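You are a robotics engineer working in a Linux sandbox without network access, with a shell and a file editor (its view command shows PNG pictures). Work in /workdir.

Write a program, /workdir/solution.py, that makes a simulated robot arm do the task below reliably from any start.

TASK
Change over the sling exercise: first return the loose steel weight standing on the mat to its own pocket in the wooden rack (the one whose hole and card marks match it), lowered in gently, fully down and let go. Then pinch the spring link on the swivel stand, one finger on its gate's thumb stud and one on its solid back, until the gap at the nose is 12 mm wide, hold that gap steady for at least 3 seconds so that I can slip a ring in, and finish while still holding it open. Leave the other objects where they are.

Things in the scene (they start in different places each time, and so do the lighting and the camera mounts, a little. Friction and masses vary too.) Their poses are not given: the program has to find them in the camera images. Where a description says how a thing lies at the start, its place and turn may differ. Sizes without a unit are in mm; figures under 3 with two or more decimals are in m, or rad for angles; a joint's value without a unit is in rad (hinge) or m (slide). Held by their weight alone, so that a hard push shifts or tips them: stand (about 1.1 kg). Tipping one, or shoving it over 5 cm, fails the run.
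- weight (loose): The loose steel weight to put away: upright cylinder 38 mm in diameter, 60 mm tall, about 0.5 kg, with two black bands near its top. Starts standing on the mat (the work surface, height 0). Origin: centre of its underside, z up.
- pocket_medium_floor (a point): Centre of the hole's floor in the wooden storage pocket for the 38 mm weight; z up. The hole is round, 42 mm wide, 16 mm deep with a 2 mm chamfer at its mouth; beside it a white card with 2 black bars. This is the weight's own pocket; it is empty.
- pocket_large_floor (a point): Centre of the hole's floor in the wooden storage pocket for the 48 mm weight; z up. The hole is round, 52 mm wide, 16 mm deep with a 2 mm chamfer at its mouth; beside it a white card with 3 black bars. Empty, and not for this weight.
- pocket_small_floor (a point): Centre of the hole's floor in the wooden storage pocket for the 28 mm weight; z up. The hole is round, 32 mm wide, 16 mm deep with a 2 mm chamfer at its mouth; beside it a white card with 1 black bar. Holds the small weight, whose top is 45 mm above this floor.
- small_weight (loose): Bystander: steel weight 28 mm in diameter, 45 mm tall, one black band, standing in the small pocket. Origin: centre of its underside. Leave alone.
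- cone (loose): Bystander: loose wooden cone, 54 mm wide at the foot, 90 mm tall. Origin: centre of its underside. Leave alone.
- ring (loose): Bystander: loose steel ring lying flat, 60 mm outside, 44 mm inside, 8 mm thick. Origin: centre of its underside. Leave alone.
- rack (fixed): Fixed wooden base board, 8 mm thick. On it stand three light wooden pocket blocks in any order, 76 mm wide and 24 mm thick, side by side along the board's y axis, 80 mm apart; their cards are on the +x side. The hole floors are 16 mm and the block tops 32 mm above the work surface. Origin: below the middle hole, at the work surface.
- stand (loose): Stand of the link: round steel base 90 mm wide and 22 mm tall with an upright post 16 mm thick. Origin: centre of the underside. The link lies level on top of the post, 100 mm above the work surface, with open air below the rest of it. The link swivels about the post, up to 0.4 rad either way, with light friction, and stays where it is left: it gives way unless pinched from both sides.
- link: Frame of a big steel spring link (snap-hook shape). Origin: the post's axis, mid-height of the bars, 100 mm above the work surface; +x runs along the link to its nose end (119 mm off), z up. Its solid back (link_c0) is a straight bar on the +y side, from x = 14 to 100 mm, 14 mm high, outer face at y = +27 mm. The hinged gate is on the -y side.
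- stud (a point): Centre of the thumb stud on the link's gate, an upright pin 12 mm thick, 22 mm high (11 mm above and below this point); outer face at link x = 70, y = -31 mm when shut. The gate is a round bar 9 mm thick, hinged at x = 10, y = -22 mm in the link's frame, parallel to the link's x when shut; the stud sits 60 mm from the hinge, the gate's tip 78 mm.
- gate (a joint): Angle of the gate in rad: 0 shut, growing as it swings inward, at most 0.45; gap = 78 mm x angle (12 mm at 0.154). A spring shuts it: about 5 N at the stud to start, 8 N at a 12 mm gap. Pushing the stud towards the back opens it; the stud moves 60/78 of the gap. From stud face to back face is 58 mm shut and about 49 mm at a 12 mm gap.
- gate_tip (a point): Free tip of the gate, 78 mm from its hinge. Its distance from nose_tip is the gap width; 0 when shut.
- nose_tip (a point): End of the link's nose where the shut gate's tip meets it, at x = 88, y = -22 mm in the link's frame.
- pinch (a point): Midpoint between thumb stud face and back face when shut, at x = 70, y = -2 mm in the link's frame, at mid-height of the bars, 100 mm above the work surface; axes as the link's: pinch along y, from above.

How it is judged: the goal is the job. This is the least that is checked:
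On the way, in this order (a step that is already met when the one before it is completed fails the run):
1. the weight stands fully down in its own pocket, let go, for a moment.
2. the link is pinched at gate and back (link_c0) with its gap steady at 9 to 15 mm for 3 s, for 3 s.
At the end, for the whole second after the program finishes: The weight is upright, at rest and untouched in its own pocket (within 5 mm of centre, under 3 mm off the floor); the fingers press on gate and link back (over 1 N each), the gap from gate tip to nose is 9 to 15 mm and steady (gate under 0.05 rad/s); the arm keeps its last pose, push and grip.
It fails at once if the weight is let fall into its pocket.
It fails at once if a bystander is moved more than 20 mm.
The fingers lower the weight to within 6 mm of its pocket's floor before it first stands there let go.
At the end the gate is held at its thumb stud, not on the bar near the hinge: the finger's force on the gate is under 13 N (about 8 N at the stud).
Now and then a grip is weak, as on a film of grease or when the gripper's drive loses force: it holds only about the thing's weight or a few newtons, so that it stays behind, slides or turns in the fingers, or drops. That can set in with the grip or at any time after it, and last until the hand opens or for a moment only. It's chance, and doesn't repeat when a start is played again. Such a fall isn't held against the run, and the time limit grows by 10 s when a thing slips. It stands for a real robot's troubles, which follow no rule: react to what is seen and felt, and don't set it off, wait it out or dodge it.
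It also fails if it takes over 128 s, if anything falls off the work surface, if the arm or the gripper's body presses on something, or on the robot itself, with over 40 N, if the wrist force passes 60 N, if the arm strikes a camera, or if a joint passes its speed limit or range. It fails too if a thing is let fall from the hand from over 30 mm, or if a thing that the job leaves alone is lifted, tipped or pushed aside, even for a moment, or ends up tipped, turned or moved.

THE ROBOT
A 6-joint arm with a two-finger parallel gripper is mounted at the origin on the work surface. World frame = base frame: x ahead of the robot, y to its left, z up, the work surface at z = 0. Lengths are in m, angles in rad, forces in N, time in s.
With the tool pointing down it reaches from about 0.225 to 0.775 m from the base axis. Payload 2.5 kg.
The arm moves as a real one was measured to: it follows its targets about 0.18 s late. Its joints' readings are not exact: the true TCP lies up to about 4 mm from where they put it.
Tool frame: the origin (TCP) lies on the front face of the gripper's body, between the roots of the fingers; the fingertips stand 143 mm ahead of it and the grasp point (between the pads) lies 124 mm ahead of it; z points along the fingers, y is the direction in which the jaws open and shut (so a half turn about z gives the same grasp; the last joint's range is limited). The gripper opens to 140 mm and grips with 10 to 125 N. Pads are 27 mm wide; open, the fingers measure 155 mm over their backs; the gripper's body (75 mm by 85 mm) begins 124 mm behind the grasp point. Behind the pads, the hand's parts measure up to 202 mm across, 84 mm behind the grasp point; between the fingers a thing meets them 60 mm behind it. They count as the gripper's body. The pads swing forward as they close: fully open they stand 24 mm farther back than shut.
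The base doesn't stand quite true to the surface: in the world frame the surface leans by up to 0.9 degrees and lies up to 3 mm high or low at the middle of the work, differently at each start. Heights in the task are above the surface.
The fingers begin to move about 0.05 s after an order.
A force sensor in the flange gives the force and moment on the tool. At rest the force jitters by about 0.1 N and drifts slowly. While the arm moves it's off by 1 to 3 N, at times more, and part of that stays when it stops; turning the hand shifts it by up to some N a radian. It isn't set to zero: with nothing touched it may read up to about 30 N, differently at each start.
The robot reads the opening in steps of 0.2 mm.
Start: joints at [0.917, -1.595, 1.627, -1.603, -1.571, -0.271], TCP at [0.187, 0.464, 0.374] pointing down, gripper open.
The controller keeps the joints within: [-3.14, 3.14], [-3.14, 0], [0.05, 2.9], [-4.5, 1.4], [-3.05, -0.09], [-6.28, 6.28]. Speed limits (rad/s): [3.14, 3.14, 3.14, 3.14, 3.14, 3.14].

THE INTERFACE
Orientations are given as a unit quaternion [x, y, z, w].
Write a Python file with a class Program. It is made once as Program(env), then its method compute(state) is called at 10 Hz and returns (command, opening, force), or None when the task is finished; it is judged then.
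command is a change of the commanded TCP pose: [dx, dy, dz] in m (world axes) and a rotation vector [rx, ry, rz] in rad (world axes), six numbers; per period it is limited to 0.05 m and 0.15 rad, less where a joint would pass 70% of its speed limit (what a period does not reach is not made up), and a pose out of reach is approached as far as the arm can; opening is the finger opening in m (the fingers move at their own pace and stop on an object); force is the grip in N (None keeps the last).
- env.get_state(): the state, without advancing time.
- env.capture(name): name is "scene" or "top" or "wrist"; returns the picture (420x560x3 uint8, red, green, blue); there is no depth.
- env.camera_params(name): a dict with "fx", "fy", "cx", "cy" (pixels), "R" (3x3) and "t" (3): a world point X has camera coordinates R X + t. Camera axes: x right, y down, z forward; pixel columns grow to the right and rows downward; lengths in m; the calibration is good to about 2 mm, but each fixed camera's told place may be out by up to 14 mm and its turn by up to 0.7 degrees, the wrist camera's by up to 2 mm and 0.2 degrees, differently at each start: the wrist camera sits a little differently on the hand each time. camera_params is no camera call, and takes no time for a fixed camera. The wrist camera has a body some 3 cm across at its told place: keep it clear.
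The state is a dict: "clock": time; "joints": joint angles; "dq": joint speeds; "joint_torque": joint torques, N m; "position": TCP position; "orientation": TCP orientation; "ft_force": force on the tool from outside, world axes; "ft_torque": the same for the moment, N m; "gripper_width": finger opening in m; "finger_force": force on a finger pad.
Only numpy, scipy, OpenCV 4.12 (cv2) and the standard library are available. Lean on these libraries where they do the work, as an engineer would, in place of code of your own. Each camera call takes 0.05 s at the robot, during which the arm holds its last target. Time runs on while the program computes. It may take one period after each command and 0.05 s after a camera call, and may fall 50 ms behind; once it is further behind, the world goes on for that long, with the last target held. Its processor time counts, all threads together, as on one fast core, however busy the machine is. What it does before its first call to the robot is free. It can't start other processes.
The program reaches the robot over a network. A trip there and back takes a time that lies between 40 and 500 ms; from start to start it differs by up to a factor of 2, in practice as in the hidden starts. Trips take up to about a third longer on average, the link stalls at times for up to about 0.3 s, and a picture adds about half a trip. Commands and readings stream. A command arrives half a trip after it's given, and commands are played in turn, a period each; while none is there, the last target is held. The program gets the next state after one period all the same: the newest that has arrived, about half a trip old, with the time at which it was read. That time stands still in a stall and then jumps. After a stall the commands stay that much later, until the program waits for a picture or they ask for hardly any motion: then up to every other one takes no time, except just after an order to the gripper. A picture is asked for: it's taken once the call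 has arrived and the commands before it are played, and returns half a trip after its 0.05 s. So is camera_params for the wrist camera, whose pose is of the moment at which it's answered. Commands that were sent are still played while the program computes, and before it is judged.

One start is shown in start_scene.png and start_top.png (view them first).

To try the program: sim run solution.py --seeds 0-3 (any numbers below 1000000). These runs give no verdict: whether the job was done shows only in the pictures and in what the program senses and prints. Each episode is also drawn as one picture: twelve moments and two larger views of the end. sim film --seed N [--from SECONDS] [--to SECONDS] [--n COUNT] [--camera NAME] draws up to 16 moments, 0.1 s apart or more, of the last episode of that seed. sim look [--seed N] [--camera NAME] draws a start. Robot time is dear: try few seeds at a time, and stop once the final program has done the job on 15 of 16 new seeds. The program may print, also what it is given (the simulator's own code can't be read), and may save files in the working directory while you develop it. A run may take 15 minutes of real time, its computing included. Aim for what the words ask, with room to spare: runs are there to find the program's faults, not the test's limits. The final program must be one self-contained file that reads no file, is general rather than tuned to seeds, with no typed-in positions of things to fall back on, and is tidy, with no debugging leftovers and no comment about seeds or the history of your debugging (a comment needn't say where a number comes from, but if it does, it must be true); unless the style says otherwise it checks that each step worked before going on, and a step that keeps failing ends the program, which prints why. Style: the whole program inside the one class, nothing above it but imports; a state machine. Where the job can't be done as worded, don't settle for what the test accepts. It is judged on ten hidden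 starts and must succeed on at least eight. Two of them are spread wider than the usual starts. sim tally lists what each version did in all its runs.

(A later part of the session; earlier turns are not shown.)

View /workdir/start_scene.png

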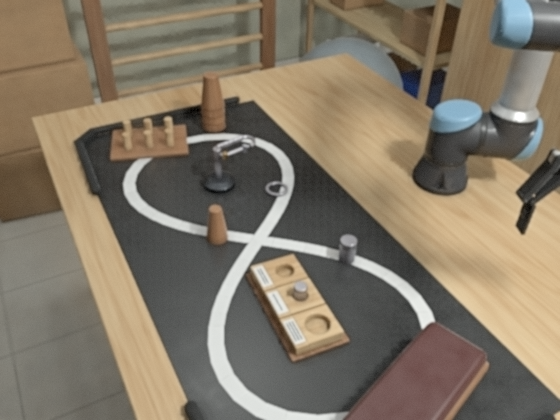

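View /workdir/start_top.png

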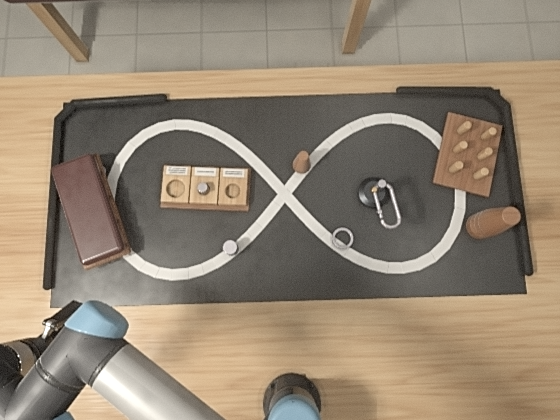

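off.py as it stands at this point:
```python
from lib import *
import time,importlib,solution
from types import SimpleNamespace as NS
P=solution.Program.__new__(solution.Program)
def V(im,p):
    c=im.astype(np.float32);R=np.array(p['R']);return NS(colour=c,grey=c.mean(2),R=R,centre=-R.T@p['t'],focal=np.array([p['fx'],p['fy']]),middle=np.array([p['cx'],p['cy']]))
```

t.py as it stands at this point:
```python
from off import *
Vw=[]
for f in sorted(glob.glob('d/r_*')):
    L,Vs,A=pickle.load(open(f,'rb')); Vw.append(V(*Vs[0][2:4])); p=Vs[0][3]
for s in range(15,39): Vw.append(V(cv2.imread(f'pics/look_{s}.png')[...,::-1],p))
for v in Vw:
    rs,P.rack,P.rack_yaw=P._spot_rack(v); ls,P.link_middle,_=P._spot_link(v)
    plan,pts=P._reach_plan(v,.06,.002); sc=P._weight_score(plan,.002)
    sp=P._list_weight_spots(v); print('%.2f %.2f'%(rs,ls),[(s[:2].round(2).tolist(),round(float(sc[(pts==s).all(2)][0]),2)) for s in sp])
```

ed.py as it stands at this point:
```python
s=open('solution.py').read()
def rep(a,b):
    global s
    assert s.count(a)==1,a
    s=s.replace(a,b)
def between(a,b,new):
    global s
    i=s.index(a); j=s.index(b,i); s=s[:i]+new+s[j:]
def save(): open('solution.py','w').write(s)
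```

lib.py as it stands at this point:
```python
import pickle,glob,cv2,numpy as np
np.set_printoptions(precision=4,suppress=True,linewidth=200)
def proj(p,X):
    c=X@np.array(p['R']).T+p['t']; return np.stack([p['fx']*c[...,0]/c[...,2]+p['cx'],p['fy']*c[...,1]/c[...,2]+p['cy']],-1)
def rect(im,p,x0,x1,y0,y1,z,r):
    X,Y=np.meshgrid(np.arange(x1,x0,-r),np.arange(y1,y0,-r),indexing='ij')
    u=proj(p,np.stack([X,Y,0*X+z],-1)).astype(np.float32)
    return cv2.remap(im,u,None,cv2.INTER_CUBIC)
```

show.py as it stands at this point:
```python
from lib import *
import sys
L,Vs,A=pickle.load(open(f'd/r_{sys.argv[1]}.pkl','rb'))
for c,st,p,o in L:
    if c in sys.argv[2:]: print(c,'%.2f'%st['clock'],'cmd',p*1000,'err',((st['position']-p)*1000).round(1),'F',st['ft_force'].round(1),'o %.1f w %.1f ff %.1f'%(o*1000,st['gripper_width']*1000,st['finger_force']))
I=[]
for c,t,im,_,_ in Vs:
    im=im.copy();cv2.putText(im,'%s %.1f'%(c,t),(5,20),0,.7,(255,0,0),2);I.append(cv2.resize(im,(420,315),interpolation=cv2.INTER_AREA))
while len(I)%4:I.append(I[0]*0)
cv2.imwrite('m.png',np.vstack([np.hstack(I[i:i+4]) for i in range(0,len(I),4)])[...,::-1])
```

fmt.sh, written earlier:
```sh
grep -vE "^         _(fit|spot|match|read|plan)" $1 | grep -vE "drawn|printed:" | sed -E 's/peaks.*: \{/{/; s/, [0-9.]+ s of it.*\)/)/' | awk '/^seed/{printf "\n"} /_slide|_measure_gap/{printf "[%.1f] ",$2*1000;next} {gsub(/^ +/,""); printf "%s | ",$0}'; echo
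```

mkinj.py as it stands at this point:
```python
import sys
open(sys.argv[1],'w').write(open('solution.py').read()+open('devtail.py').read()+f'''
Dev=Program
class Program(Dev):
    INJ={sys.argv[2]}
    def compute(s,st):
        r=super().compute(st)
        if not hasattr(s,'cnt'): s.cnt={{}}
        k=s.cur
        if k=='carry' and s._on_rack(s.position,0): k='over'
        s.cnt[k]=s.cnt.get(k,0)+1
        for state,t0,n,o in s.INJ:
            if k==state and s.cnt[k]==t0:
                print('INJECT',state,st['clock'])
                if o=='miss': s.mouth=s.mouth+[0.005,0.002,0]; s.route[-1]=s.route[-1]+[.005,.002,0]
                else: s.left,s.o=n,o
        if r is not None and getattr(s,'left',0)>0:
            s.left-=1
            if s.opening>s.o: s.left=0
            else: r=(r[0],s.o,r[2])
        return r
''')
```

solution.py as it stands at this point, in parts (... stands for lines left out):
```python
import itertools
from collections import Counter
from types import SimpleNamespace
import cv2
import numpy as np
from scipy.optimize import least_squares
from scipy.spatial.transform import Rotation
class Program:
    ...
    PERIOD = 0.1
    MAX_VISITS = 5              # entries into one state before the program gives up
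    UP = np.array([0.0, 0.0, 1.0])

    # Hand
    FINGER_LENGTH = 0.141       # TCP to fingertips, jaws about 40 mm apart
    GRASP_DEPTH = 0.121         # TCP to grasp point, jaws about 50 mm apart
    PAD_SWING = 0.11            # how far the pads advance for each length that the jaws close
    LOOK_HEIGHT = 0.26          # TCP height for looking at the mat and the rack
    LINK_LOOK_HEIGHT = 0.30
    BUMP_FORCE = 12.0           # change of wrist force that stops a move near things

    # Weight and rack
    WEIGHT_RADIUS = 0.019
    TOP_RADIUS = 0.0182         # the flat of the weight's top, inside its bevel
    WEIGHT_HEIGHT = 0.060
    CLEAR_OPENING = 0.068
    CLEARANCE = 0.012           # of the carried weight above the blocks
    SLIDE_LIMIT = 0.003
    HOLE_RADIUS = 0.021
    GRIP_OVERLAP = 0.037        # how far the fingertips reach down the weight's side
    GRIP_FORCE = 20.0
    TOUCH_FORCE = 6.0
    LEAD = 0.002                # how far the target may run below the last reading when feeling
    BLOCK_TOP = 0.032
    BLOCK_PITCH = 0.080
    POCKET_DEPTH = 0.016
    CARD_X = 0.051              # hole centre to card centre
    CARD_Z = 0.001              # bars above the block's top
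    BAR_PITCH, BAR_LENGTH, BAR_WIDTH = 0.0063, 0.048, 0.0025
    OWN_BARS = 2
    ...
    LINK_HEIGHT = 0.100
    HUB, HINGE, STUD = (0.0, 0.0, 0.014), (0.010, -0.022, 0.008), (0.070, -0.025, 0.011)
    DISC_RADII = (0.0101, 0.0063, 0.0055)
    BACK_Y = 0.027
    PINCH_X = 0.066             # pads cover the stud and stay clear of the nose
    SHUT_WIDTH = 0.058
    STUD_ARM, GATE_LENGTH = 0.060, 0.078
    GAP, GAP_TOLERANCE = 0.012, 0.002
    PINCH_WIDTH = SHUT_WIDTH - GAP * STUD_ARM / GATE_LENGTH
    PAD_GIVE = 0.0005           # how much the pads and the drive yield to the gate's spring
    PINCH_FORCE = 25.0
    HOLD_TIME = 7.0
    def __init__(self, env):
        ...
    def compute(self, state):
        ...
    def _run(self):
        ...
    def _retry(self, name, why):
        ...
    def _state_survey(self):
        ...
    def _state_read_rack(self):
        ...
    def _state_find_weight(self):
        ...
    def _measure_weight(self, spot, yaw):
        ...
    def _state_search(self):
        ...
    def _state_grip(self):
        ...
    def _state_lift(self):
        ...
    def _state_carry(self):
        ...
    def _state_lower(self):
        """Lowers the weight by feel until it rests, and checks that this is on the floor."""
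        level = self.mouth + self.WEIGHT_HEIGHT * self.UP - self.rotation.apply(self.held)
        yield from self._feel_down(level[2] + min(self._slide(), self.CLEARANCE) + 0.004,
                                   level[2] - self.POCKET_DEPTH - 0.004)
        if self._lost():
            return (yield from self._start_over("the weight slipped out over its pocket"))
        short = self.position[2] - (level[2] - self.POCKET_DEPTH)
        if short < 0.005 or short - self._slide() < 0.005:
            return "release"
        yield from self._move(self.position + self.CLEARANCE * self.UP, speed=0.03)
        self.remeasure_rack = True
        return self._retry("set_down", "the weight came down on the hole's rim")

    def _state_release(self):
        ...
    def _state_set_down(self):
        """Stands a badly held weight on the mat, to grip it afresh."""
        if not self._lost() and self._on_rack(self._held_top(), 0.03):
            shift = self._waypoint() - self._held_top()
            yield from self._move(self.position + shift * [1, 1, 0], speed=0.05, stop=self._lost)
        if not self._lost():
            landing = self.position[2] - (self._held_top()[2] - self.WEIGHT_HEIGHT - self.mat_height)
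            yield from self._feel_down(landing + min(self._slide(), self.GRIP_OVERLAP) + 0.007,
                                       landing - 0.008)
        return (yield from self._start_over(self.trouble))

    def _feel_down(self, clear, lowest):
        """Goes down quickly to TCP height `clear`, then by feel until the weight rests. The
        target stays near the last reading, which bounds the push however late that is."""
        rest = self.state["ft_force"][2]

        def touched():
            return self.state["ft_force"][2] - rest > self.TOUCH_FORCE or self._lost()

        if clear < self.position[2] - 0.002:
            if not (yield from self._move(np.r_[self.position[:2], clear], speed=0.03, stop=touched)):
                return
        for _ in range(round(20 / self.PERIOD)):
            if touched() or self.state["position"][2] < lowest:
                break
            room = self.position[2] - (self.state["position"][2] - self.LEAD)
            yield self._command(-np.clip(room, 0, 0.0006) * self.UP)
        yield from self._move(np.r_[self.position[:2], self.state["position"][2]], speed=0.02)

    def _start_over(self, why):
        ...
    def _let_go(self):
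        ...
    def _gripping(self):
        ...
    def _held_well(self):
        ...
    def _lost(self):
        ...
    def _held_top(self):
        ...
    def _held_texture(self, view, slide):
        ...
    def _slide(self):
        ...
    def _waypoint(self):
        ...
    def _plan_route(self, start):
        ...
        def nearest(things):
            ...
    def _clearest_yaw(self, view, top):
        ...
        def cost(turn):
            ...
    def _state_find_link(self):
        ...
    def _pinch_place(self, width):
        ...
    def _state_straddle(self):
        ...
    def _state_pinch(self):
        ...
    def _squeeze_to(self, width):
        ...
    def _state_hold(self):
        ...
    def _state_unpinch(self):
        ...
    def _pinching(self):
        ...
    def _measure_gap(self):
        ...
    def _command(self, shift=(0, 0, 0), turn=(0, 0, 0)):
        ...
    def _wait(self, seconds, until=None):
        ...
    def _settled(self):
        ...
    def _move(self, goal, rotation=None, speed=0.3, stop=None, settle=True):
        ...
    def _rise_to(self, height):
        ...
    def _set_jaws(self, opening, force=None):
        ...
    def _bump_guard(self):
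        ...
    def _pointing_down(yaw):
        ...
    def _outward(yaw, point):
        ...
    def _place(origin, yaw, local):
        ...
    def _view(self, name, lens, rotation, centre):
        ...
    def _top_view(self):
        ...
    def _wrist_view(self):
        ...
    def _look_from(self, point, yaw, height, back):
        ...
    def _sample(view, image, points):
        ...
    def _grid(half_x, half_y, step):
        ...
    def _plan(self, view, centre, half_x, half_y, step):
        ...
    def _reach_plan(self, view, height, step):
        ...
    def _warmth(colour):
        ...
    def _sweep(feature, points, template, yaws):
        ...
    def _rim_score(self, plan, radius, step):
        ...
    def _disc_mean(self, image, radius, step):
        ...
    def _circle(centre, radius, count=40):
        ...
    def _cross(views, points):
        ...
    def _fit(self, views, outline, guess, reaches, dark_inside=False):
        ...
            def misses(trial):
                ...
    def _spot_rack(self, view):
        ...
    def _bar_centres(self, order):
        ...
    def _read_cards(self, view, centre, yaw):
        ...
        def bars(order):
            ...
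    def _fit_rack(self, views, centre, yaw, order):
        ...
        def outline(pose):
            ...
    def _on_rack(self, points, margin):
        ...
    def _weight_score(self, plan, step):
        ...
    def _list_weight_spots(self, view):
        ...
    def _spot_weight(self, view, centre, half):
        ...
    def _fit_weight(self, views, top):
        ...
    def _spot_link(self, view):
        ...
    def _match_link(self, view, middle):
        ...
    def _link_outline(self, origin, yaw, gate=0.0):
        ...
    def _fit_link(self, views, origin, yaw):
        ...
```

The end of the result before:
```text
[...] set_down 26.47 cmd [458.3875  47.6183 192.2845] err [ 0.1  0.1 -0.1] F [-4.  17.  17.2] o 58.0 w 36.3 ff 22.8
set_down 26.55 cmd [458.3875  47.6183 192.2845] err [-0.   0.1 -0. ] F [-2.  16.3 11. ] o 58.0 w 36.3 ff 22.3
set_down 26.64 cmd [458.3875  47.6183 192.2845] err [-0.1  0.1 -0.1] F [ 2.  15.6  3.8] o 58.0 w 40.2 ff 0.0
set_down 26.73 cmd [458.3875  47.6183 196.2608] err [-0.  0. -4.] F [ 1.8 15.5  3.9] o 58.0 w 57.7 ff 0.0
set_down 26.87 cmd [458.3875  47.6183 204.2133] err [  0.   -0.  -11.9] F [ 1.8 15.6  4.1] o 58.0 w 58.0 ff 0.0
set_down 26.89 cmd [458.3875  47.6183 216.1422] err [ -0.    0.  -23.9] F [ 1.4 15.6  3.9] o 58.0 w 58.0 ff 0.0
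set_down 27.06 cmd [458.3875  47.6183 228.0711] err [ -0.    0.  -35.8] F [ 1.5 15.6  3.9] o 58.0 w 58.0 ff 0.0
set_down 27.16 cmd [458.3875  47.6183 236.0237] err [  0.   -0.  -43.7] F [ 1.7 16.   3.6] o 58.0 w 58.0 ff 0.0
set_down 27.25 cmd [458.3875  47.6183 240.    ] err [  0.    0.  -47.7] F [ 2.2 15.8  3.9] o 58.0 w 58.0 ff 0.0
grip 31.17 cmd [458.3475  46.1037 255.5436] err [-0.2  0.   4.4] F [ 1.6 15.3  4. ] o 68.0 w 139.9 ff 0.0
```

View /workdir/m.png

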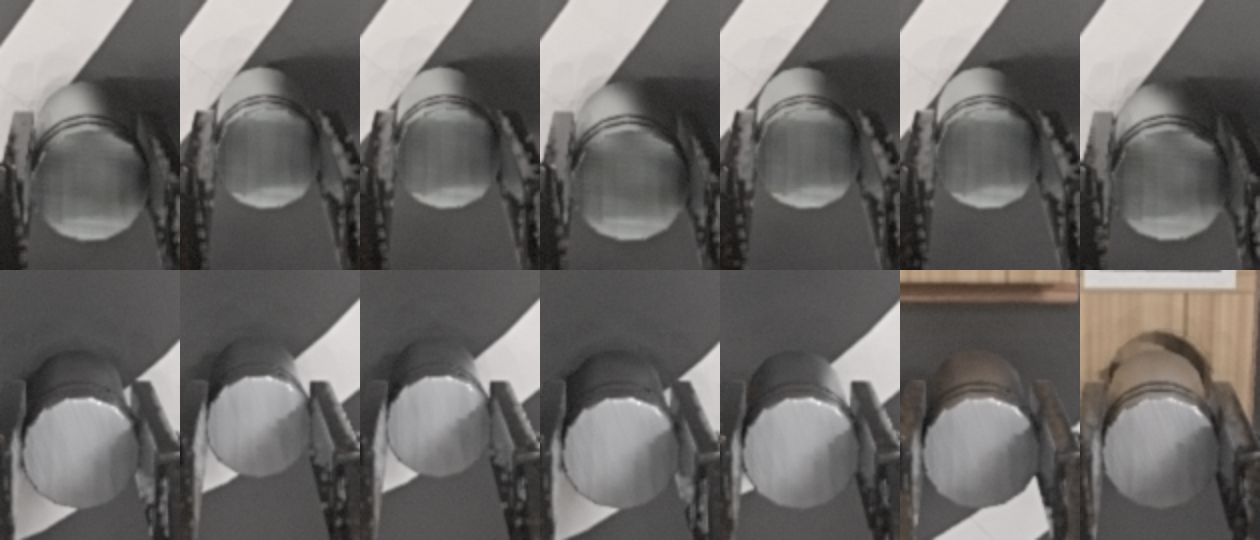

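```bash
cd /workdir; cat > t.py <<'E'
from off import *
o=[]
for f in sorted(glob.glob('d/r_*')):
    L,Vs,A=pickle.load(open(f,'rb'))
    r=[l for l in L if l[0]=='release']
    if r: o.append((r[-1][0],1000*([l for l in L if l[0]=='lower'][-1][2][2]-(A['mouth'][2]+.044+A['held'][2]))))
print(np.round([x[1] for x in o],1))
D=pickle.load(open(sorted(glob.glob('d/p1_*'))[1],'rb')); v=[V(*d[1:3]) for d in D[:2]]
def pt(v,u): return v.centre+v.R.T@np.r_[(np.array(u)-v.middle)/v.focal,1]
print(P._cross(v,[pt(v[0],(505,223)),pt(v[1],(205,74))]))
cv2.imwrite('m.png',np.hstack([D[0][1],D[1][1]])[...,::-1])
E
python3 t.py
```

View /workdir/m.png

```text
[-1.4  2.3  1.4  2.9  2.7 -2.7  1.9  0.8  1.3 -0.1  0.9  2.3  2.2 -1.2  0.1 -0.8 -0.5 -1.2  1.1  0.9  0.4  2.1  1.   2.2]
[ 0.4456 -0.5295  0.1832]
```

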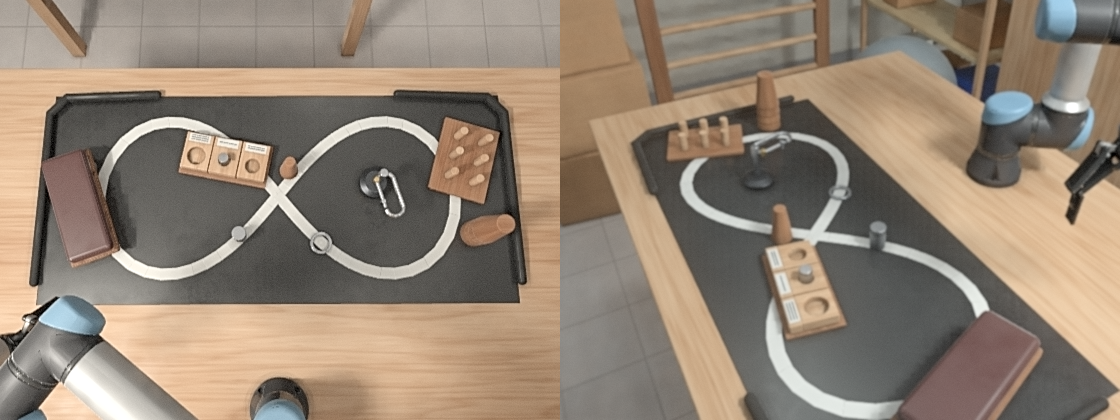

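```bash
cd /workdir; python3 - <<'E'
from ed import *
rep("    LINK_LOOK_HEIGHT = 0.30\n","    LINK_LOOK_HEIGHT = 0.335    # and at the link, with the fingers above the tall things near it\n")
between("        yield from self._feel_down(level[2]","        if self._lost():\n            return (yield from self._start_over(\"the weight slipped out",'''        floor = level[2] - self.POCKET_DEPTH
        slide = min(self._slide(), self.GRIP_OVERLAP)
        yield from self._feel_down(level[2] + slide + 0.004, floor + slide, floor - 0.006)
''')
rep("short = self.position[2] - (level[2] - self.POCKET_DEPTH)","short = self.position[2] - floor")
between("            landing = ","        return (yield from self._start_over(self.trouble))",'''            mat = self.position[2] - (self._held_top()[2] - self.WEIGHT_HEIGHT - self.mat_height)
            slide = min(self._slide(), self.GRIP_OVERLAP)
            yield from self._feel_down(mat + slide + 0.007, mat + slide, mat - 0.008)
''')
between("    def _feel_down","        rest = ",'''    def _feel_down(self, clear, expected, lowest):
        """Goes down quickly to TCP height `clear`, then by feel until the weight rests, slowest
        around `expected`. The target stays near the last reading, which bounds the push
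        however late that reading is."""
''')
rep("            yield self._command(-np.clip(room, 0, 0.0006) * self.UP)","""            speed = 0.0025 if abs(self.position[2] - expected) < 0.004 else 0.006
            yield self._command(-np.clip(room, 0, speed * self.PERIOD) * self.UP)""")
save()
E
cat solution.py | sed -n 1,420p; awk 'length>105' solution.py; python3 -m pyflakes solution.py
```

```text
import itertools
from collections import Counter
from types import SimpleNamespace

import cv2
import numpy as np
from scipy.optimize import least_squares
from scipy.spatial.transform import Rotation


class Program:
    """Puts the loose weight into its pocket, then pinches the spring link's gate open.

    A state machine: each state is a generator that yields one robot command per period and
    returns the name of the next state. Lengths are in m, angles in rad, forces in N.
    """

    PERIOD = 0.1
    MAX_VISITS = 5              # entries into one state before the program gives up
    UP = np.array([0.0, 0.0, 1.0])

    # Hand
    FINGER_LENGTH = 0.141       # TCP to fingertips, jaws about 40 mm apart
    GRASP_DEPTH = 0.121         # TCP to grasp point, jaws about 50 mm apart
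    PAD_SWING = 0.11            # how far the pads advance for each length that the jaws close
    LOOK_HEIGHT = 0.26          # TCP height for looking at the mat and the rack
    LINK_LOOK_HEIGHT = 0.335    # and at the link, with the fingers above the tall things near it
    BUMP_FORCE = 12.0           # change of wrist force that stops a move near things

    # Weight and rack
    WEIGHT_RADIUS = 0.019
    TOP_RADIUS = 0.0182         # the flat of the weight's top, inside its bevel
    WEIGHT_HEIGHT = 0.060
    CLEAR_OPENING = 0.068
    CLEARANCE = 0.012           # of the carried weight above the blocks
    SLIDE_LIMIT = 0.003
    HOLE_RADIUS = 0.021
    GRIP_OVERLAP = 0.037        # how far the fingertips reach down the weight's side
    GRIP_FORCE = 20.0
    TOUCH_FORCE = 6.0
    LEAD = 0.002                # how far the target may run below the last reading when feeling
    BLOCK_TOP = 0.032
    BLOCK_PITCH = 0.080
    POCKET_DEPTH = 0.016
    CARD_X = 0.051              # hole centre to card centre
    CARD_Z = 0.001              # bars above the block's top
    BAR_PITCH, BAR_LENGTH, BAR_WIDTH = 0.0063, 0.048, 0.0025
    OWN_BARS = 2

    # Link, in its own frame; the discs are the flat tops of the hub, the hinge and the stud
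    LINK_HEIGHT = 0.100
    HUB, HINGE, STUD = (0.0, 0.0, 0.014), (0.010, -0.022, 0.008), (0.070, -0.025, 0.011)
    DISC_RADII = (0.0101, 0.0063, 0.0055)
    BACK_Y = 0.027
    PINCH_X = 0.066             # pads cover the stud and stay clear of the nose
    SHUT_WIDTH = 0.058
    STUD_ARM, GATE_LENGTH = 0.060, 0.078
    GAP, GAP_TOLERANCE = 0.012, 0.002
    PINCH_WIDTH = SHUT_WIDTH - GAP * STUD_ARM / GATE_LENGTH
    PAD_GIVE = 0.0005           # how much the pads and the drive yield to the gate's spring
    PINCH_FORCE = 25.0
    HOLD_TIME = 7.0

    def __init__(self, env):
        self.env = env
        self.state = env.get_state()
        self.position = np.array(self.state["position"], float)
        self.rotation = Rotation.from_quat(self.state["orientation"])
        self.opening, self.force = 0.14, self.GRIP_FORCE
        self.lens = env.camera_params("wrist")
        to_world = np.array(self.lens["R"]).T
        self.mount_rotation = self.rotation.inv().as_matrix() @ to_world
        self.mount_offset = self.rotation.inv().apply(-to_world @ self.lens["t"] - self.position)
        self.home = self.position.copy()
        self.remeasure_rack = False
        self.trouble = "nothing went wrong"
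        self.machine = self._run()

    def compute(self, state):
        self.state = state
        return next(self.machine, None)

    def _run(self):
        visits = Counter()
        name = "survey"
        while name != "done":
            visits[name] += 1
            if visits[name] > self.MAX_VISITS:
                print(f"Giving up at step '{name}': {self.trouble}.")
                return
            name = yield from getattr(self, "_state_" + name)()

    def _retry(self, name, why):
        self.trouble = why
        print(f"{self.state['clock']:.1f} s: {why}; going to step '{name}'.")
        return name

    # ------------------------------------------------------------------ states: the weight

    def _state_survey(self):
        """Rough places of the rack, the link and the weight from the top camera."""
        yield self._command()
        view = self._top_view()
        rack_score, self.rack, self.rack_yaw = self._spot_rack(view)
        link_score, self.link_middle, self.link_yaw = self._spot_link(view)
        self.weight_spots = self._list_weight_spots(view)
        if rack_score < 0.6 or link_score < 0.45 or not self.weight_spots:
            return self._retry("survey", "the top camera does not show rack, link and weight")
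        self.weight_top = self.weight_spots[0]
        plan, points = self._reach_plan(view, self.WEIGHT_HEIGHT, 0.004)
        wood = cv2.erode(np.uint8(self._warmth(plan) > 0.15), np.ones((3, 3))) > 0
        self.clutter = points[wood & ~self._on_rack(points, 0.025)] - self.rack
        return "read_rack"

    def _state_read_rack(self):
        """Finds the pocket with two bars on its card and checks the size of its hole."""
        self.place_yaw = self._outward(self.rack_yaw, self.rack)
        views = []
        for back in (0.07, -0.015):
            views.append((yield from self._look_from(self.rack, self.place_yaw, self.LOOK_HEIGHT, back)))
        score, centre, yaw, order = self._read_cards(views[0], self.rack, self.rack_yaw)
        if score < 0.5:
            self.rack_yaw += np.pi
            return self._retry("read_rack", "the rack's cards could not be read")
        pose, quality = self._fit_rack(views, centre, yaw, order)
        self.rack, self.rack_yaw = pose[:3], pose[3]
        self.mouth, self.small_weight = (
            self._place(self.rack, self.rack_yaw, [0, (order.index(bars) - 1) * self.BLOCK_PITCH, 0])
            for bars in (self.OWN_BARS, 1))
        hole, _ = self._fit(views, lambda p: self._circle(self.mouth + [p[0], p[1], 0], p[2]),
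                            [0, 0, self.HOLE_RADIUS], (0.003, 0.002), True)
        if quality < 0.7 or np.abs(hole - [0, 0, self.HOLE_RADIUS]).max() > 0.002:
            return self._retry("read_rack", "the hole beside the two-bar card does not match")
        self.mat_height = self.rack[2] - self.BLOCK_TOP
        self.remeasure_rack = False
        return "find_weight"

    def _state_find_weight(self):
        """Measures the weight's top from two sides, at the likeliest of the spots left."""
        if not self.weight_spots:
            return "search"
        spot = self.weight_spots.pop(0)
        self.grip_yaw = self.place_yaw
        top, view = yield from self._measure_weight(spot, self.grip_yaw)
        if top is not None:
            self.grip_yaw = self._clearest_yaw(view, top)
            if self.grip_yaw != self.place_yaw:
                top, _ = yield from self._measure_weight(top, self.grip_yaw)
        if top is None:
            return self._retry("find_weight", "no upright weight was seen; it may have tipped over")
        self.weight_top = top
        return "grip"

    def _measure_weight(self, spot, yaw):
        """(centre of the top or None, last view) of a weight standing near `spot`. The wrist
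        camera's small offset cancels if the hand has the same yaw when it acts on this."""
        first = yield from self._look_from(spot, yaw, self.LOOK_HEIGHT, 0.085)
        score, top = self._spot_weight(first, spot, 0.05)
        if score < 0.35:
            return None, first
        second = yield from self._look_from(top, yaw, self.LOOK_HEIGHT, 0.0)
        _, again = self._spot_weight(second, top, 0.015)
        top, quality = self._fit_weight([first, second], self._cross([first, second], [top, again]))
        upright = quality > 0.6 and -0.01 < top[2] - self.WEIGHT_HEIGHT - self.mat_height < 0.04
        return (top if upright else None), second

    def _state_search(self):
        """Looks around the weight's last known place with the hand out of the top camera's way."""
        yield from self._rise_to(self.LOOK_HEIGHT)
        yield from self._move(self.home, self._pointing_down(self.place_yaw))
        self.weight_spots = [spot for spot in self._list_weight_spots(self._top_view())
                             if np.linalg.norm(spot - self.weight_top) < 0.2][:2]
        return "find_weight"

    def _state_grip(self):
        top = self.weight_top
        grip = top + (self.FINGER_LENGTH - self.GRIP_OVERLAP) * self.UP
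        self.opening = self.CLEAR_OPENING
        yield from self._move(grip + 0.055 * self.UP, self._pointing_down(self.grip_yaw), 0.2)
        if not (yield from self._move(grip, speed=0.05, stop=self._bump_guard())):
            return (yield from self._start_over("the fingers met something on the way to the weight"))
        yield from self._set_jaws(2 * self.WEIGHT_RADIUS + 0.006, self.GRIP_FORCE)
        self.opening = 0.02
        yield from self._wait(2.0, self._gripping)
        yield from self._wait(0.4)
        if not self._gripping():
            return (yield from self._start_over("the grip on the weight did not take"))
        view, side = self._wrist_view(), self.rotation.apply([0, 1, 0])
        shift, _ = self._fit([view], lambda p: self._circle(top + p[0] * side, self.TOP_RADIUS),
                             [0], (0.004, 0.003, 0.0015))
        self.held = self.rotation.inv().apply(top + shift[0] * side - self.state["position"])
        self.last_texture = self._held_texture(view, 0)
        return "lift"

    def _state_lift(self):
        """Lifts the weight just clear of the rack, or over whatever stands on its way."""
        self.route = self._plan_route(self.weight_top)
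        rise = self.route[0][2] - self.weight_top[2]
        yield from self._move(self.position + rise * self.UP, speed=0.06, stop=self._lost)
        if not self._held_well():
            return self._retry("set_down", "the weight slipped as it was lifted")
        return "carry"

    def _state_carry(self):
        """Brings the weight over its pocket, with a look at it before it crosses the rack.
        Over the rack the pocket is the nearest safe place, so a weak grip carries on there."""
        hand = self._pointing_down(self.place_yaw)
        for top in self.route[1:-1]:
            bumped = self._bump_guard()
            arrived = yield from self._move(top - hand.apply(self.held), hand, 0.1,
                                            lambda: not self._gripping() or bumped())
            if not (self._held_well() and arrived):
                return self._retry("set_down", "the weight slipped or was held back on the way")
        bumped = self._bump_guard()
        if not (yield from self._move(self.route[-1] - hand.apply(self.held), hand, 0.07,
                                      lambda: self._lost() or bumped())):
            return self._retry("set_down", "the weight slipped or was held back over the rack")
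        return "lower"

    def _state_lower(self):
        """Lowers the weight by feel until it rests, and checks that this is on the floor."""
        level = self.mouth + self.WEIGHT_HEIGHT * self.UP - self.rotation.apply(self.held)
        floor = level[2] - self.POCKET_DEPTH
        slide = min(self._slide(), self.GRIP_OVERLAP)
        yield from self._feel_down(level[2] + slide + 0.004, floor + slide, floor - 0.006)
        if self._lost():
            return (yield from self._start_over("the weight slipped out over its pocket"))
        short = self.position[2] - floor
        if short < 0.005 or short - self._slide() < 0.005:
            return "release"
        yield from self._move(self.position + self.CLEARANCE * self.UP, speed=0.03)
        self.remeasure_rack = True
        return self._retry("set_down", "the weight came down on the hole's rim")

    def _state_release(self):
        """Lets go and checks that the weight stands on the pocket's floor."""
        yield from self._let_go()
        seat = self.mouth + (self.WEIGHT_HEIGHT - self.POCKET_DEPTH) * self.UP
        top, _ = yield from self._measure_weight(seat, self.place_yaw)
        if top is None or np.abs(top - seat).max() > 0.005:
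            return (yield from self._start_over("the weight is not seated in its pocket"))
        return "find_link"

    def _state_set_down(self):
        """Stands a badly held weight on the mat, to grip it afresh."""
        if not self._lost() and self._on_rack(self._held_top(), 0.03):
            shift = self._waypoint() - self._held_top()
            yield from self._move(self.position + shift * [1, 1, 0], speed=0.05, stop=self._lost)
        if not self._lost():
            mat = self.position[2] - (self._held_top()[2] - self.WEIGHT_HEIGHT - self.mat_height)
            slide = min(self._slide(), self.GRIP_OVERLAP)
            yield from self._feel_down(mat + slide + 0.007, mat + slide, mat - 0.008)
        return (yield from self._start_over(self.trouble))

    def _feel_down(self, clear, expected, lowest):
        """Goes down quickly to TCP height `clear`, then by feel until the weight rests, slowest
        around `expected`. The target stays near the last reading, which bounds the push
        however late that reading is."""
        rest = self.state["ft_force"][2]

        def touched():
            return self.state["ft_force"][2] - rest > self.TOUCH_FORCE or self._lost()

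        if clear < self.position[2] - 0.002:
            if not (yield from self._move(np.r_[self.position[:2], clear], speed=0.03, stop=touched)):
                return
        for _ in range(round(20 / self.PERIOD)):
            if touched() or self.state["position"][2] < lowest:
                break
            room = self.position[2] - (self.state["position"][2] - self.LEAD)
            speed = 0.0025 if abs(self.position[2] - expected) < 0.004 else 0.006
            yield self._command(-np.clip(room, 0, speed * self.PERIOD) * self.UP)
        yield from self._move(np.r_[self.position[:2], self.state["position"][2]], speed=0.02)

    def _start_over(self, why):
        """Opens the hand and looks for the weight under it."""
        depth = self.POCKET_DEPTH if self._on_rack(self.position, 0) else 0.0
        self.weight_top = np.r_[self.position[:2], self.mat_height + depth + self.WEIGHT_HEIGHT]
        self.weight_spots = [self.weight_top]
        yield from self._let_go()
        return self._retry("read_rack" if self.remeasure_rack else "find_weight", why)

    def _let_go(self):
        if self.opening < self.CLEAR_OPENING:
            yield from self._set_jaws(self.CLEAR_OPENING - 0.01)
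        yield from self._rise_to(self.LOOK_HEIGHT - 0.02)
        self.opening = 0.14

    def _gripping(self):
        return (abs(self.state["gripper_width"] - 2 * self.WEIGHT_RADIUS) < 0.004
                and self.state["finger_force"] > 0.4 * self.GRIP_FORCE)

    def _held_well(self):
        return self._gripping() and abs(self._slide()) < self.SLIDE_LIMIT

    def _lost(self):
        return self.state["gripper_width"] < 2 * self.WEIGHT_RADIUS - 0.006

    def _held_top(self):
        return self.state["position"] + self.rotation.apply(self.held)

    def _held_texture(self, view, slide):
        """Fine detail of the held weight's top and bands, had it slid down by `slide`."""
        x, y = self._grid(0.030, 0.013, 0.0005)
        patch = self.rotation.apply(np.c_[x.ravel(), y.ravel(), np.full(x.size, slide)])
        grey = np.log(self._sample(view, view.grey, self._held_top() + patch.reshape(*x.shape, 3)) + 20)
        detail = (grey - cv2.GaussianBlur(grey, (0, 0), 2)).clip(-0.1, 0.1)
        detail = detail[np.hypot(x - x.clip(0, 0.009), y) < 0.0165]
        return detail / np.linalg.norm(detail)

    def _slide(self):
        """How far the weight has slid down the fingers since it was gripped, by camera.
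        Its reflections change as it travels, so each look is matched to the one before."""
        view = self._wrist_view()
        slides = np.arange(-0.006, self.GRIP_OVERLAP, 0.0005)
        textures = [self._held_texture(view, slide) for slide in slides]
        match = np.dot(textures, self.last_texture) + 0.1 * (np.abs(slides) < self.SLIDE_LIMIT)
        if match.max() < 0.28:
            return np.inf
        self.last_texture = textures[match.argmax()]
        return slides[match.argmax()]

    def _waypoint(self):
        """A place over the mat in front of the pocket, on the side away from the cards."""
        return self._place(self.mouth, self.rack_yaw, [-0.08, 0, 0])

    def _plan_route(self, start):
        """Places of the weight's top from above `start` to above the pocket."""
        end = self.mouth + (self.WEIGHT_HEIGHT + self.CLEARANCE) * self.UP
        route = [np.r_[start[:2], end[2]], end]
        if not self._on_rack(start, 0.03):
            route.insert(1, np.r_[self._waypoint()[:2], end[2]])
        path = np.vstack([np.linspace(a, b, 20) for a, b in zip(route, route[1:])])[:, :2]

        def nearest(things):
            return np.linalg.norm(path[:, None] - things[:, :2], axis=2).min(initial=1.0)

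        rise = 0.0
        if nearest(self.small_weight[None]) < 0.06:
            rise = 0.03
        if nearest(self.rack + self.clutter) < 0.04:
            rise = 0.06
        return [point + rise * self.UP for point in route]

    def _clearest_yaw(self, view, top):
        """The hand's yaw nearest the rack's that keeps the open fingers away from wood."""
        if self._on_rack(top, 0):
            return self.place_yaw
        x, y = self._grid(0.022, 0.06, 0.004)
        fingers = np.stack([x, y, 0 * x - 0.03], axis=-1).reshape(-1, 3)

        def cost(turn):
            points = self._place(top, self.place_yaw + turn, fingers)
            wood = self._warmth(self._sample(view, view.colour, points[None])) > 0.15
            return np.mean(wood | self._on_rack(points, 0.003)) + 0.01 * abs(turn)

        return self.place_yaw + min(np.radians(np.arange(-90, 91, 15)), key=cost)

    # ------------------------------------------------------------------ states: the link

    def _state_find_link(self):
        """Measures the link's place, height and heading from two sides."""
        self.opening = 0.11
        yaw = self._outward(self.link_yaw, self.link_middle)
        first = yield from self._look_from(self.link_middle, yaw, self.LINK_LOOK_HEIGHT, 0.07)
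        score, origin, self.link_yaw = self._match_link(first, self.link_middle)
        if score < 1.8:
            return self._retry("find_link", "the link is not in the wrist camera's picture")
        self.link_middle = self._place(origin, self.link_yaw, [self.PINCH_X, 0, 0])
        yaw = self._outward(self.link_yaw, self.link_middle)
        second = yield from self._look_from(self.link_middle, yaw, self.LINK_LOOK_HEIGHT, -0.015)
        _, again, _ = self._match_link(second, self.link_middle)
        origin = self._cross([first, second], [origin, again])
        pose, quality = self._fit_link([first, second], origin, self.link_yaw)
        if quality < 0.6 or abs(pose[2] - self.LINK_HEIGHT) > 0.02:
            return self._retry("find_link", "the link could not be measured")
        self.link, self.link_yaw = pose[:3], pose[3]
        return "straddle"

    def _pinch_place(self, width):
        """TCP place at which jaws `width` apart have one pad on the link's back. The gripped
        weight, centred by the jaws, showed how far to the side the camera sees things."""
        height = self.GRASP_DEPTH + self.PAD_SWING * (self.SHUT_WIDTH - width)
        place = self._place(self.link, self.link_yaw, [self.PINCH_X, self.BACK_Y - width / 2, height])
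        return place - self.pinch_rotation.apply([0, self.held[1], 0])

    def _state_straddle(self):
        """Comes down with a finger on either side of the link."""
        self.pinch_rotation = self._pointing_down(self._outward(self.link_yaw, self.link_middle))
        goal = self._pinch_place(self.SHUT_WIDTH)
        self.opening = self.SHUT_WIDTH + 0.024
        yield from self._move(goal + 0.04 * self.UP, self.pinch_rotation, 0.15)
        if not (yield from self._move(goal, speed=0.04, stop=self._bump_guard())):
            return self._retry("find_link", "a finger met something on the way down to the link")
        return "pinch"

    def _state_pinch(self):
        """Closes to the width that gives the gap, and checks it by feel and by sight."""
        yield from self._set_jaws(self.SHUT_WIDTH + 0.004, self.PINCH_FORCE)
        yield from self._squeeze_to(self.PINCH_WIDTH - self.PAD_GIVE)
        yield from self._wait(2.0, self._pinching)
        yield from self._wait(0.3)
        if not (self._pinching() and abs(self._measure_gap() - self.GAP) < self.GAP_TOLERANCE):
            return self._retry("unpinch", "the pinch did not open the gate to the gap")
        return "hold"

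    def _squeeze_to(self, width):
        """Moves the jaws slowly, and the hand with them so that the back's pad stands still."""
        steps = int(np.ceil(abs(width - self.opening) / 0.0007))
        for self.opening in np.linspace(self.opening, width, steps + 1)[1:]:
            yield self._command(self._pinch_place(min(self.opening, self.SHUT_WIDTH)) - self.position)

    def _state_hold(self):
        """Keeps still, and checks by feel and at last by sight that the gap stays."""
        if (yield from self._wait(self.HOLD_TIME, lambda: not self._pinching())):
            return self._retry("unpinch", "the grip on the link gave way")
        gap = self._measure_gap()
        let_up = yield from self._wait(0.3, lambda: not self._pinching())
        if let_up or not abs(gap - self.GAP) < self.GAP_TOLERANCE:
            return self._retry("unpinch", "the gap did not stay")
```

```bash
cd /workdir; python3 - <<'E'
from ed import *
rep("rise * self.UP, speed=0.06, stop=self._lost)","rise * self.UP, speed=0.06)")
rep("""        for self.opening in np.linspace(self.opening, width, steps + 1)[1:]:
            yield self._command(self._pinch_place(min(self.opening, self.SHUT_WIDTH)) - self.position)
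""","""        for opening in np.linspace(self.opening, width, steps + 1)[1:]:
            self.opening = opening
            yield self._command(self._pinch_place(min(opening, self.SHUT_WIDTH)) - self.position)
""")
between("    # Weight and rack\n","    BLOCK_TOP =","""    # Weight
    WEIGHT_RADIUS = 0.019
    TOP_RADIUS = 0.0182         # the flat of its top, as it shows in pictures
    WEIGHT_HEIGHT = 0.060
    CLEAR_OPENING = 0.068       # jaws on the way down around it
    GRIP_OVERLAP = 0.037        # how far the fingertips reach down its side
    GRIP_FORCE = 20.0
    SLIDE_LIMIT = 0.003         # a longer slide in the fingers calls for a fresh grip
    CLEARANCE = 0.012           # above the rack's blocks while it is carried
    TOUCH_FORCE = 6.0           # rise of wrist force that shows it has come to rest
    LEAD = 0.002                # how far the target may run below the last reading when feeling

    # Rack
    HOLE_RADIUS = 0.021
""")
rep('''    def _state_grip(self):
''','''    def _state_grip(self):
        """Closes on the weight and notes where it sits in the hand and how it looks there."""
''')
rep('''        top, _ = yield from self._measure_weight(seat''','''        top, _ = yield from self._measure_weight(seat''')
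save()
E
sed -i "s/                else: s.left,s.o=n,o/                elif o=='low': s.route[-1]=s.route[-1]-[0,0,.021]; s.route[-2]=s.route[-2]-[0,0,.021]\n                else: s.left,s.o=n,o/" mkinj.py
python3 mkinj.py iB.py "[('lift',3,0,'low')]"; python3 mkinj.py iC.py "[('over',1,99,.0380)]"
sim run iB.py --seeds 3 > oB.txt; sim run iC.py --seeds 6 > oC.txt; for x in B C; do bash fmt.sh o$x.txt; done
```

```text

seed 3: ran (49.5 s) | {'wrist_N': 10.52, 'joint_speed': 0.24} | TAG 5848078431 | 0.2 survey | 0.4 read_rack | 6.7 find_weight | 12.5 grip | 18.9 lift | INJECT lift 19.825 | [-0.5] 21.6 carry | [-0.5] 28.5 lower | [0.0] 35.4 release | 38.3 s: the weight is not seated in its pocket; going to step 'find_weight'. | 38.3 find_weight | 40.7 s: no upright weight was seen; it may have tipped over; going to step 'find_weight'. | 40.7 find_weight | 40.7 search | 44.2 find_weight | 44.2 search | 45.5 find_weight | 45.5 search | Giving up at step 'find_weight': no upright weight was seen; it may have tipped over. | 1 run | 

seed 6: ran (62.53 s) | {'wrist_N': 14.68, 'joint_speed': 0.22} | TAG 5884458880 | 0.1 survey | 0.2 read_rack | 5.7 find_weight | 10.9 grip | 16.4 lift | [22.0] 18.7 s: the weight slipped as it was lifted; going to step 'set_down'. | 18.7 set_down | [22.0] 24.6 s: the weight slipped as it was lifted; going to step 'find_weight'. | 24.6 find_weight | 28.1 grip | 33.5 lift | [-0.5] 35.9 carry | [-0.5] INJECT over 41.9083 | 43.4 lower | [0.0] 54.3 s: the weight slipped out over its pocket; going to step 'find_weight'. | 54.3 find_weight | 56.1 s: no upright weight was seen; it may have tipped over; going to step 'find_weight'. | 56.1 find_weight | 56.1 search | 59.3 find_weight | 59.3 search | Giving up at step 'find_weight': no upright weight was seen; it may have tipped over. | 1 run |
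```

```bash
cd /workdir; python3 -c "
from lib import *
o=[]
for t in (5848078431,5884458880):
  L,Vs,A=pickle.load(open(f'd/r_{t}.pkl','rb'))
  k=[i for i,v in enumerate(Vs) if v[0]=='lower'][0]
  o.append(np.hstack([v[2] for v in Vs[k-1:k+2]]))
cv2.imwrite('m2.png',np.vstack(o)[...,::-1])"; python3 show.py 5884458880 carry lower | sed -n '45,200p' | awk 'NR%3==0' | cut -c1-130; sim film --seed 6 --from 41.5 --to 55 --camera wrist --n 16
```

View /workdir/m2.png

```text
carry 41.62 cmd [582.3548 263.8333 213.1722] err [-23.4   1.1  -0.6] F [ 0.1  2.  -6. ] o 20.0 w 37.0 ff 20.0
carry 41.91 cmd [602.3305 262.8491 213.1722] err [-36.9   1.8  -0.6] F [-0.6  2.  -6.2] o 20.0 w 37.0 ff 20.0
carry 42.23 cmd [622.3063 261.8649 213.1722] err [-38.5   1.9  -0.6] F [-0.9  1.5 -5.7] o 20.0 w 37.0 ff 20.0
carry 42.46 cmd [637.2881 261.1268 213.1722] err [-38.3   1.9  -0.1] F [-0.2  1.2  0.8] o 20.0 w 38.0 ff 0.0
carry 42.83 cmd [638.9528 261.0447 213.1722] err [-18.6   0.9  -0. ] F [0.8 1.6 0.3] o 20.0 w 38.0 ff 0.0
carry 43.10 cmd [638.9528 261.0447 213.1722] err [-4.3  0.2 -0. ] F [0.3 1.4 1.2] o 20.0 w 38.0 ff 0.0
lower 43.42 cmd [638.9528 261.0447 212.5722] err [-0.2  0.   0.6] F [0.3 1.8 0.9] o 20.0 w 38.0 ff 0.0
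lower 44.27 cmd [638.9528 261.0447 211.1776] err [-0.  0.  2.] F [0.7 2.2 1. ] o 20.0 w 38.0 ff 0.0
lower 44.52 cmd [638.9528 261.0447 210.6633] err [-0.  0.  2.] F [0.6 1.8 1.1] o 20.0 w 38.0 ff 0.0
lower 44.88 cmd [638.9528 261.0447 209.2583] err [-0.  0.  2.] F [0.8 1.9 1.1] o 20.0 w 38.0 ff 0.0
lower 45.17 cmd [638.9528 261.0447 208.4908] err [-0.  0.  2.] F [1.  2.  1.9] o 20.0 w 38.0 ff 0.0
lower 45.47 cmd [638.9528 261.0447 207.3292] err [-0.  0.  2.] F [1.2 1.7 1.1] o 20.0 w 38.0 ff 0.0
lower 45.77 cmd [638.9528 261.0447 206.6042] err [-0.  0.  2.] F [1.  2.2 1.4] o 20.0 w 38.0 ff 0.0
lower 46.07 cmd [638.9528 261.0447 205.5011] err [-0.  0.  2.] F [0.7 2.4 1.1] o 20.0 w 38.0 ff 0.0
lower 46.37 cmd [638.9528 261.0447 204.7255] err [-0.  0.  2.] F [0.4 2.1 1.5] o 20.0 w 38.0 ff 0.0
lower 46.65 cmd [638.9528 261.0447 203.7169] err [-0.  0.  2.] F [0.2 1.7 1. ] o 20.0 w 38.0 ff 0.0
lower 46.95 cmd [638.9528 261.0447 202.8636] err [-0.  0.  2.] F [0.2 1.4 1.1] o 20.0 w 38.0 ff 0.0
lower 47.26 cmd [638.9528 261.0447 201.8558] err [-0.  0.  2.] F [0.2 1.3 0.5] o 20.0 w 38.0 ff 0.0
lower 47.58 cmd [638.9528 261.0447 200.9602] err [-0.  0.  2.] F [0.4 1.6 0.8] o 20.0 w 38.0 ff 0.0
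lower 47.81 cmd [638.9528 261.0447 200.182 ] err [-0.  0.  2.] F [0.6 1.5 1.1] o 20.0 w 38.0 ff 0.0
lower 48.13 cmd [638.9528 261.0447 199.1936] err [-0.  0.  2.] F [0.4 1.6 1.9] o 20.0 w 38.0 ff 0.0
lower 48.47 cmd [638.9528 261.0447 198.445 ] err [-0.  0.  2.] F [0.5 2.2 1.7] o 20.0 w 38.0 ff 0.0
lower 48.75 cmd [638.9528 261.0447 197.4341] err [-0.  0.  2.] F [0.  2.6 1.6] o 20.0 w 38.0 ff 0.0
lower 49.08 cmd [638.9528 261.0447 196.4541] err [-0.  0.  2.] F [0.6 2.5 0.7] o 20.0 w 38.0 ff 0.0
lower 49.37 cmd [638.9528 261.0447 195.4856] err [-0.  0.  2.] F [0.6 2.3 0.7] o 20.0 w 38.0 ff 0.0
lower 49.67 cmd [638.9528 261.0447 194.5127] err [-0.  0.  2.] F [0.5 1.9 0.6] o 20.0 w 38.0 ff 0.0
lower 49.98 cmd [638.9528 261.0447 193.4917] err [-0.  0.  2.] F [0.2 2.2 0.4] o 20.0 w 38.0 ff 0.0
lower 50.22 cmd [638.9528 261.0447 192.7222] err [-0.  0.  2.] F [0.1 2.3 0.4] o 20.0 w 38.0 ff 0.0
lower 50.55 cmd [638.9528 261.0447 191.6629] err [-0.  0.  2.] F [1.1 2.4 0.8] o 20.0 w 38.0 ff 0.0
lower 50.88 cmd [638.9528 261.0447 190.7116] err [-0.  0.  2.] F [1.1 2.  0.9] o 20.0 w 38.0 ff 0.0
lower 51.16 cmd [638.9528 261.0447 189.774 ] err [-0.  0.  2.] F [1.  2.6 0.3] o 20.0 w 38.0 ff 0.0
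lower 51.45 cmd [638.9528 261.0447 188.8311] err [-0.  0.  2.] F [0.7 2.6 0.7] o 20.0 w 38.0 ff 0.0
lower 51.77 cmd [638.9528 261.0447 187.8664] err [-0.  0.  2.] F [0.5 2.6 0.7] o 20.0 w 38.0 ff 0.0
lower 52.08 cmd [638.9528 261.0447 186.8735] err [-0.  0.  2.] F [0.5 2.8 0.8] o 20.0 w 38.0 ff 0.0
lower 52.37 cmd [638.9528 261.0447 185.9292] err [-0.  0.  2.] F [0.4 2.2 0.9] o 20.0 w 38.0 ff 0.0
lower 52.67 cmd [638.9528 261.0447 185.2356] err [-0.  0.  2.] F [0.6 2.4 1.1] o 20.0 w 38.0 ff 0.0
lower 52.98 cmd [638.9528 261.0447 186.457 ] err [-0.  -0.  -0.4] F [0.3 2.1 0.5] o 20.0 w 20.0 ff 0.0
lower 53.27 cmd [638.9528 261.0447 186.457 ] err [-0.   0.  -1.2] F [0.8 2.6 0.7] o 58.0 w 20.0 ff 0.0
lower 53.57 cmd [638.9528 261.0447 186.457 ] err [ 0.  -0.  -0.1] F [0.8 2.3 1.8] o 58.0 w 44.4 ff 0.0
lower 53.82 cmd [638.9528 261.0447 213.2285] err [ -0.   -0.  -26.8] F [0.1 2.2 1.9] o 58.0 w 58.0 ff 0.0
lower 54.16 cmd [638.9528 261.0447 240.    ] err [ -0.1  -0.  -53. ] F [0.1 2.4 1.3] o 58.0 w 58.0 ff 0.0
picture: /workdir/pics/part_1_6.png
```

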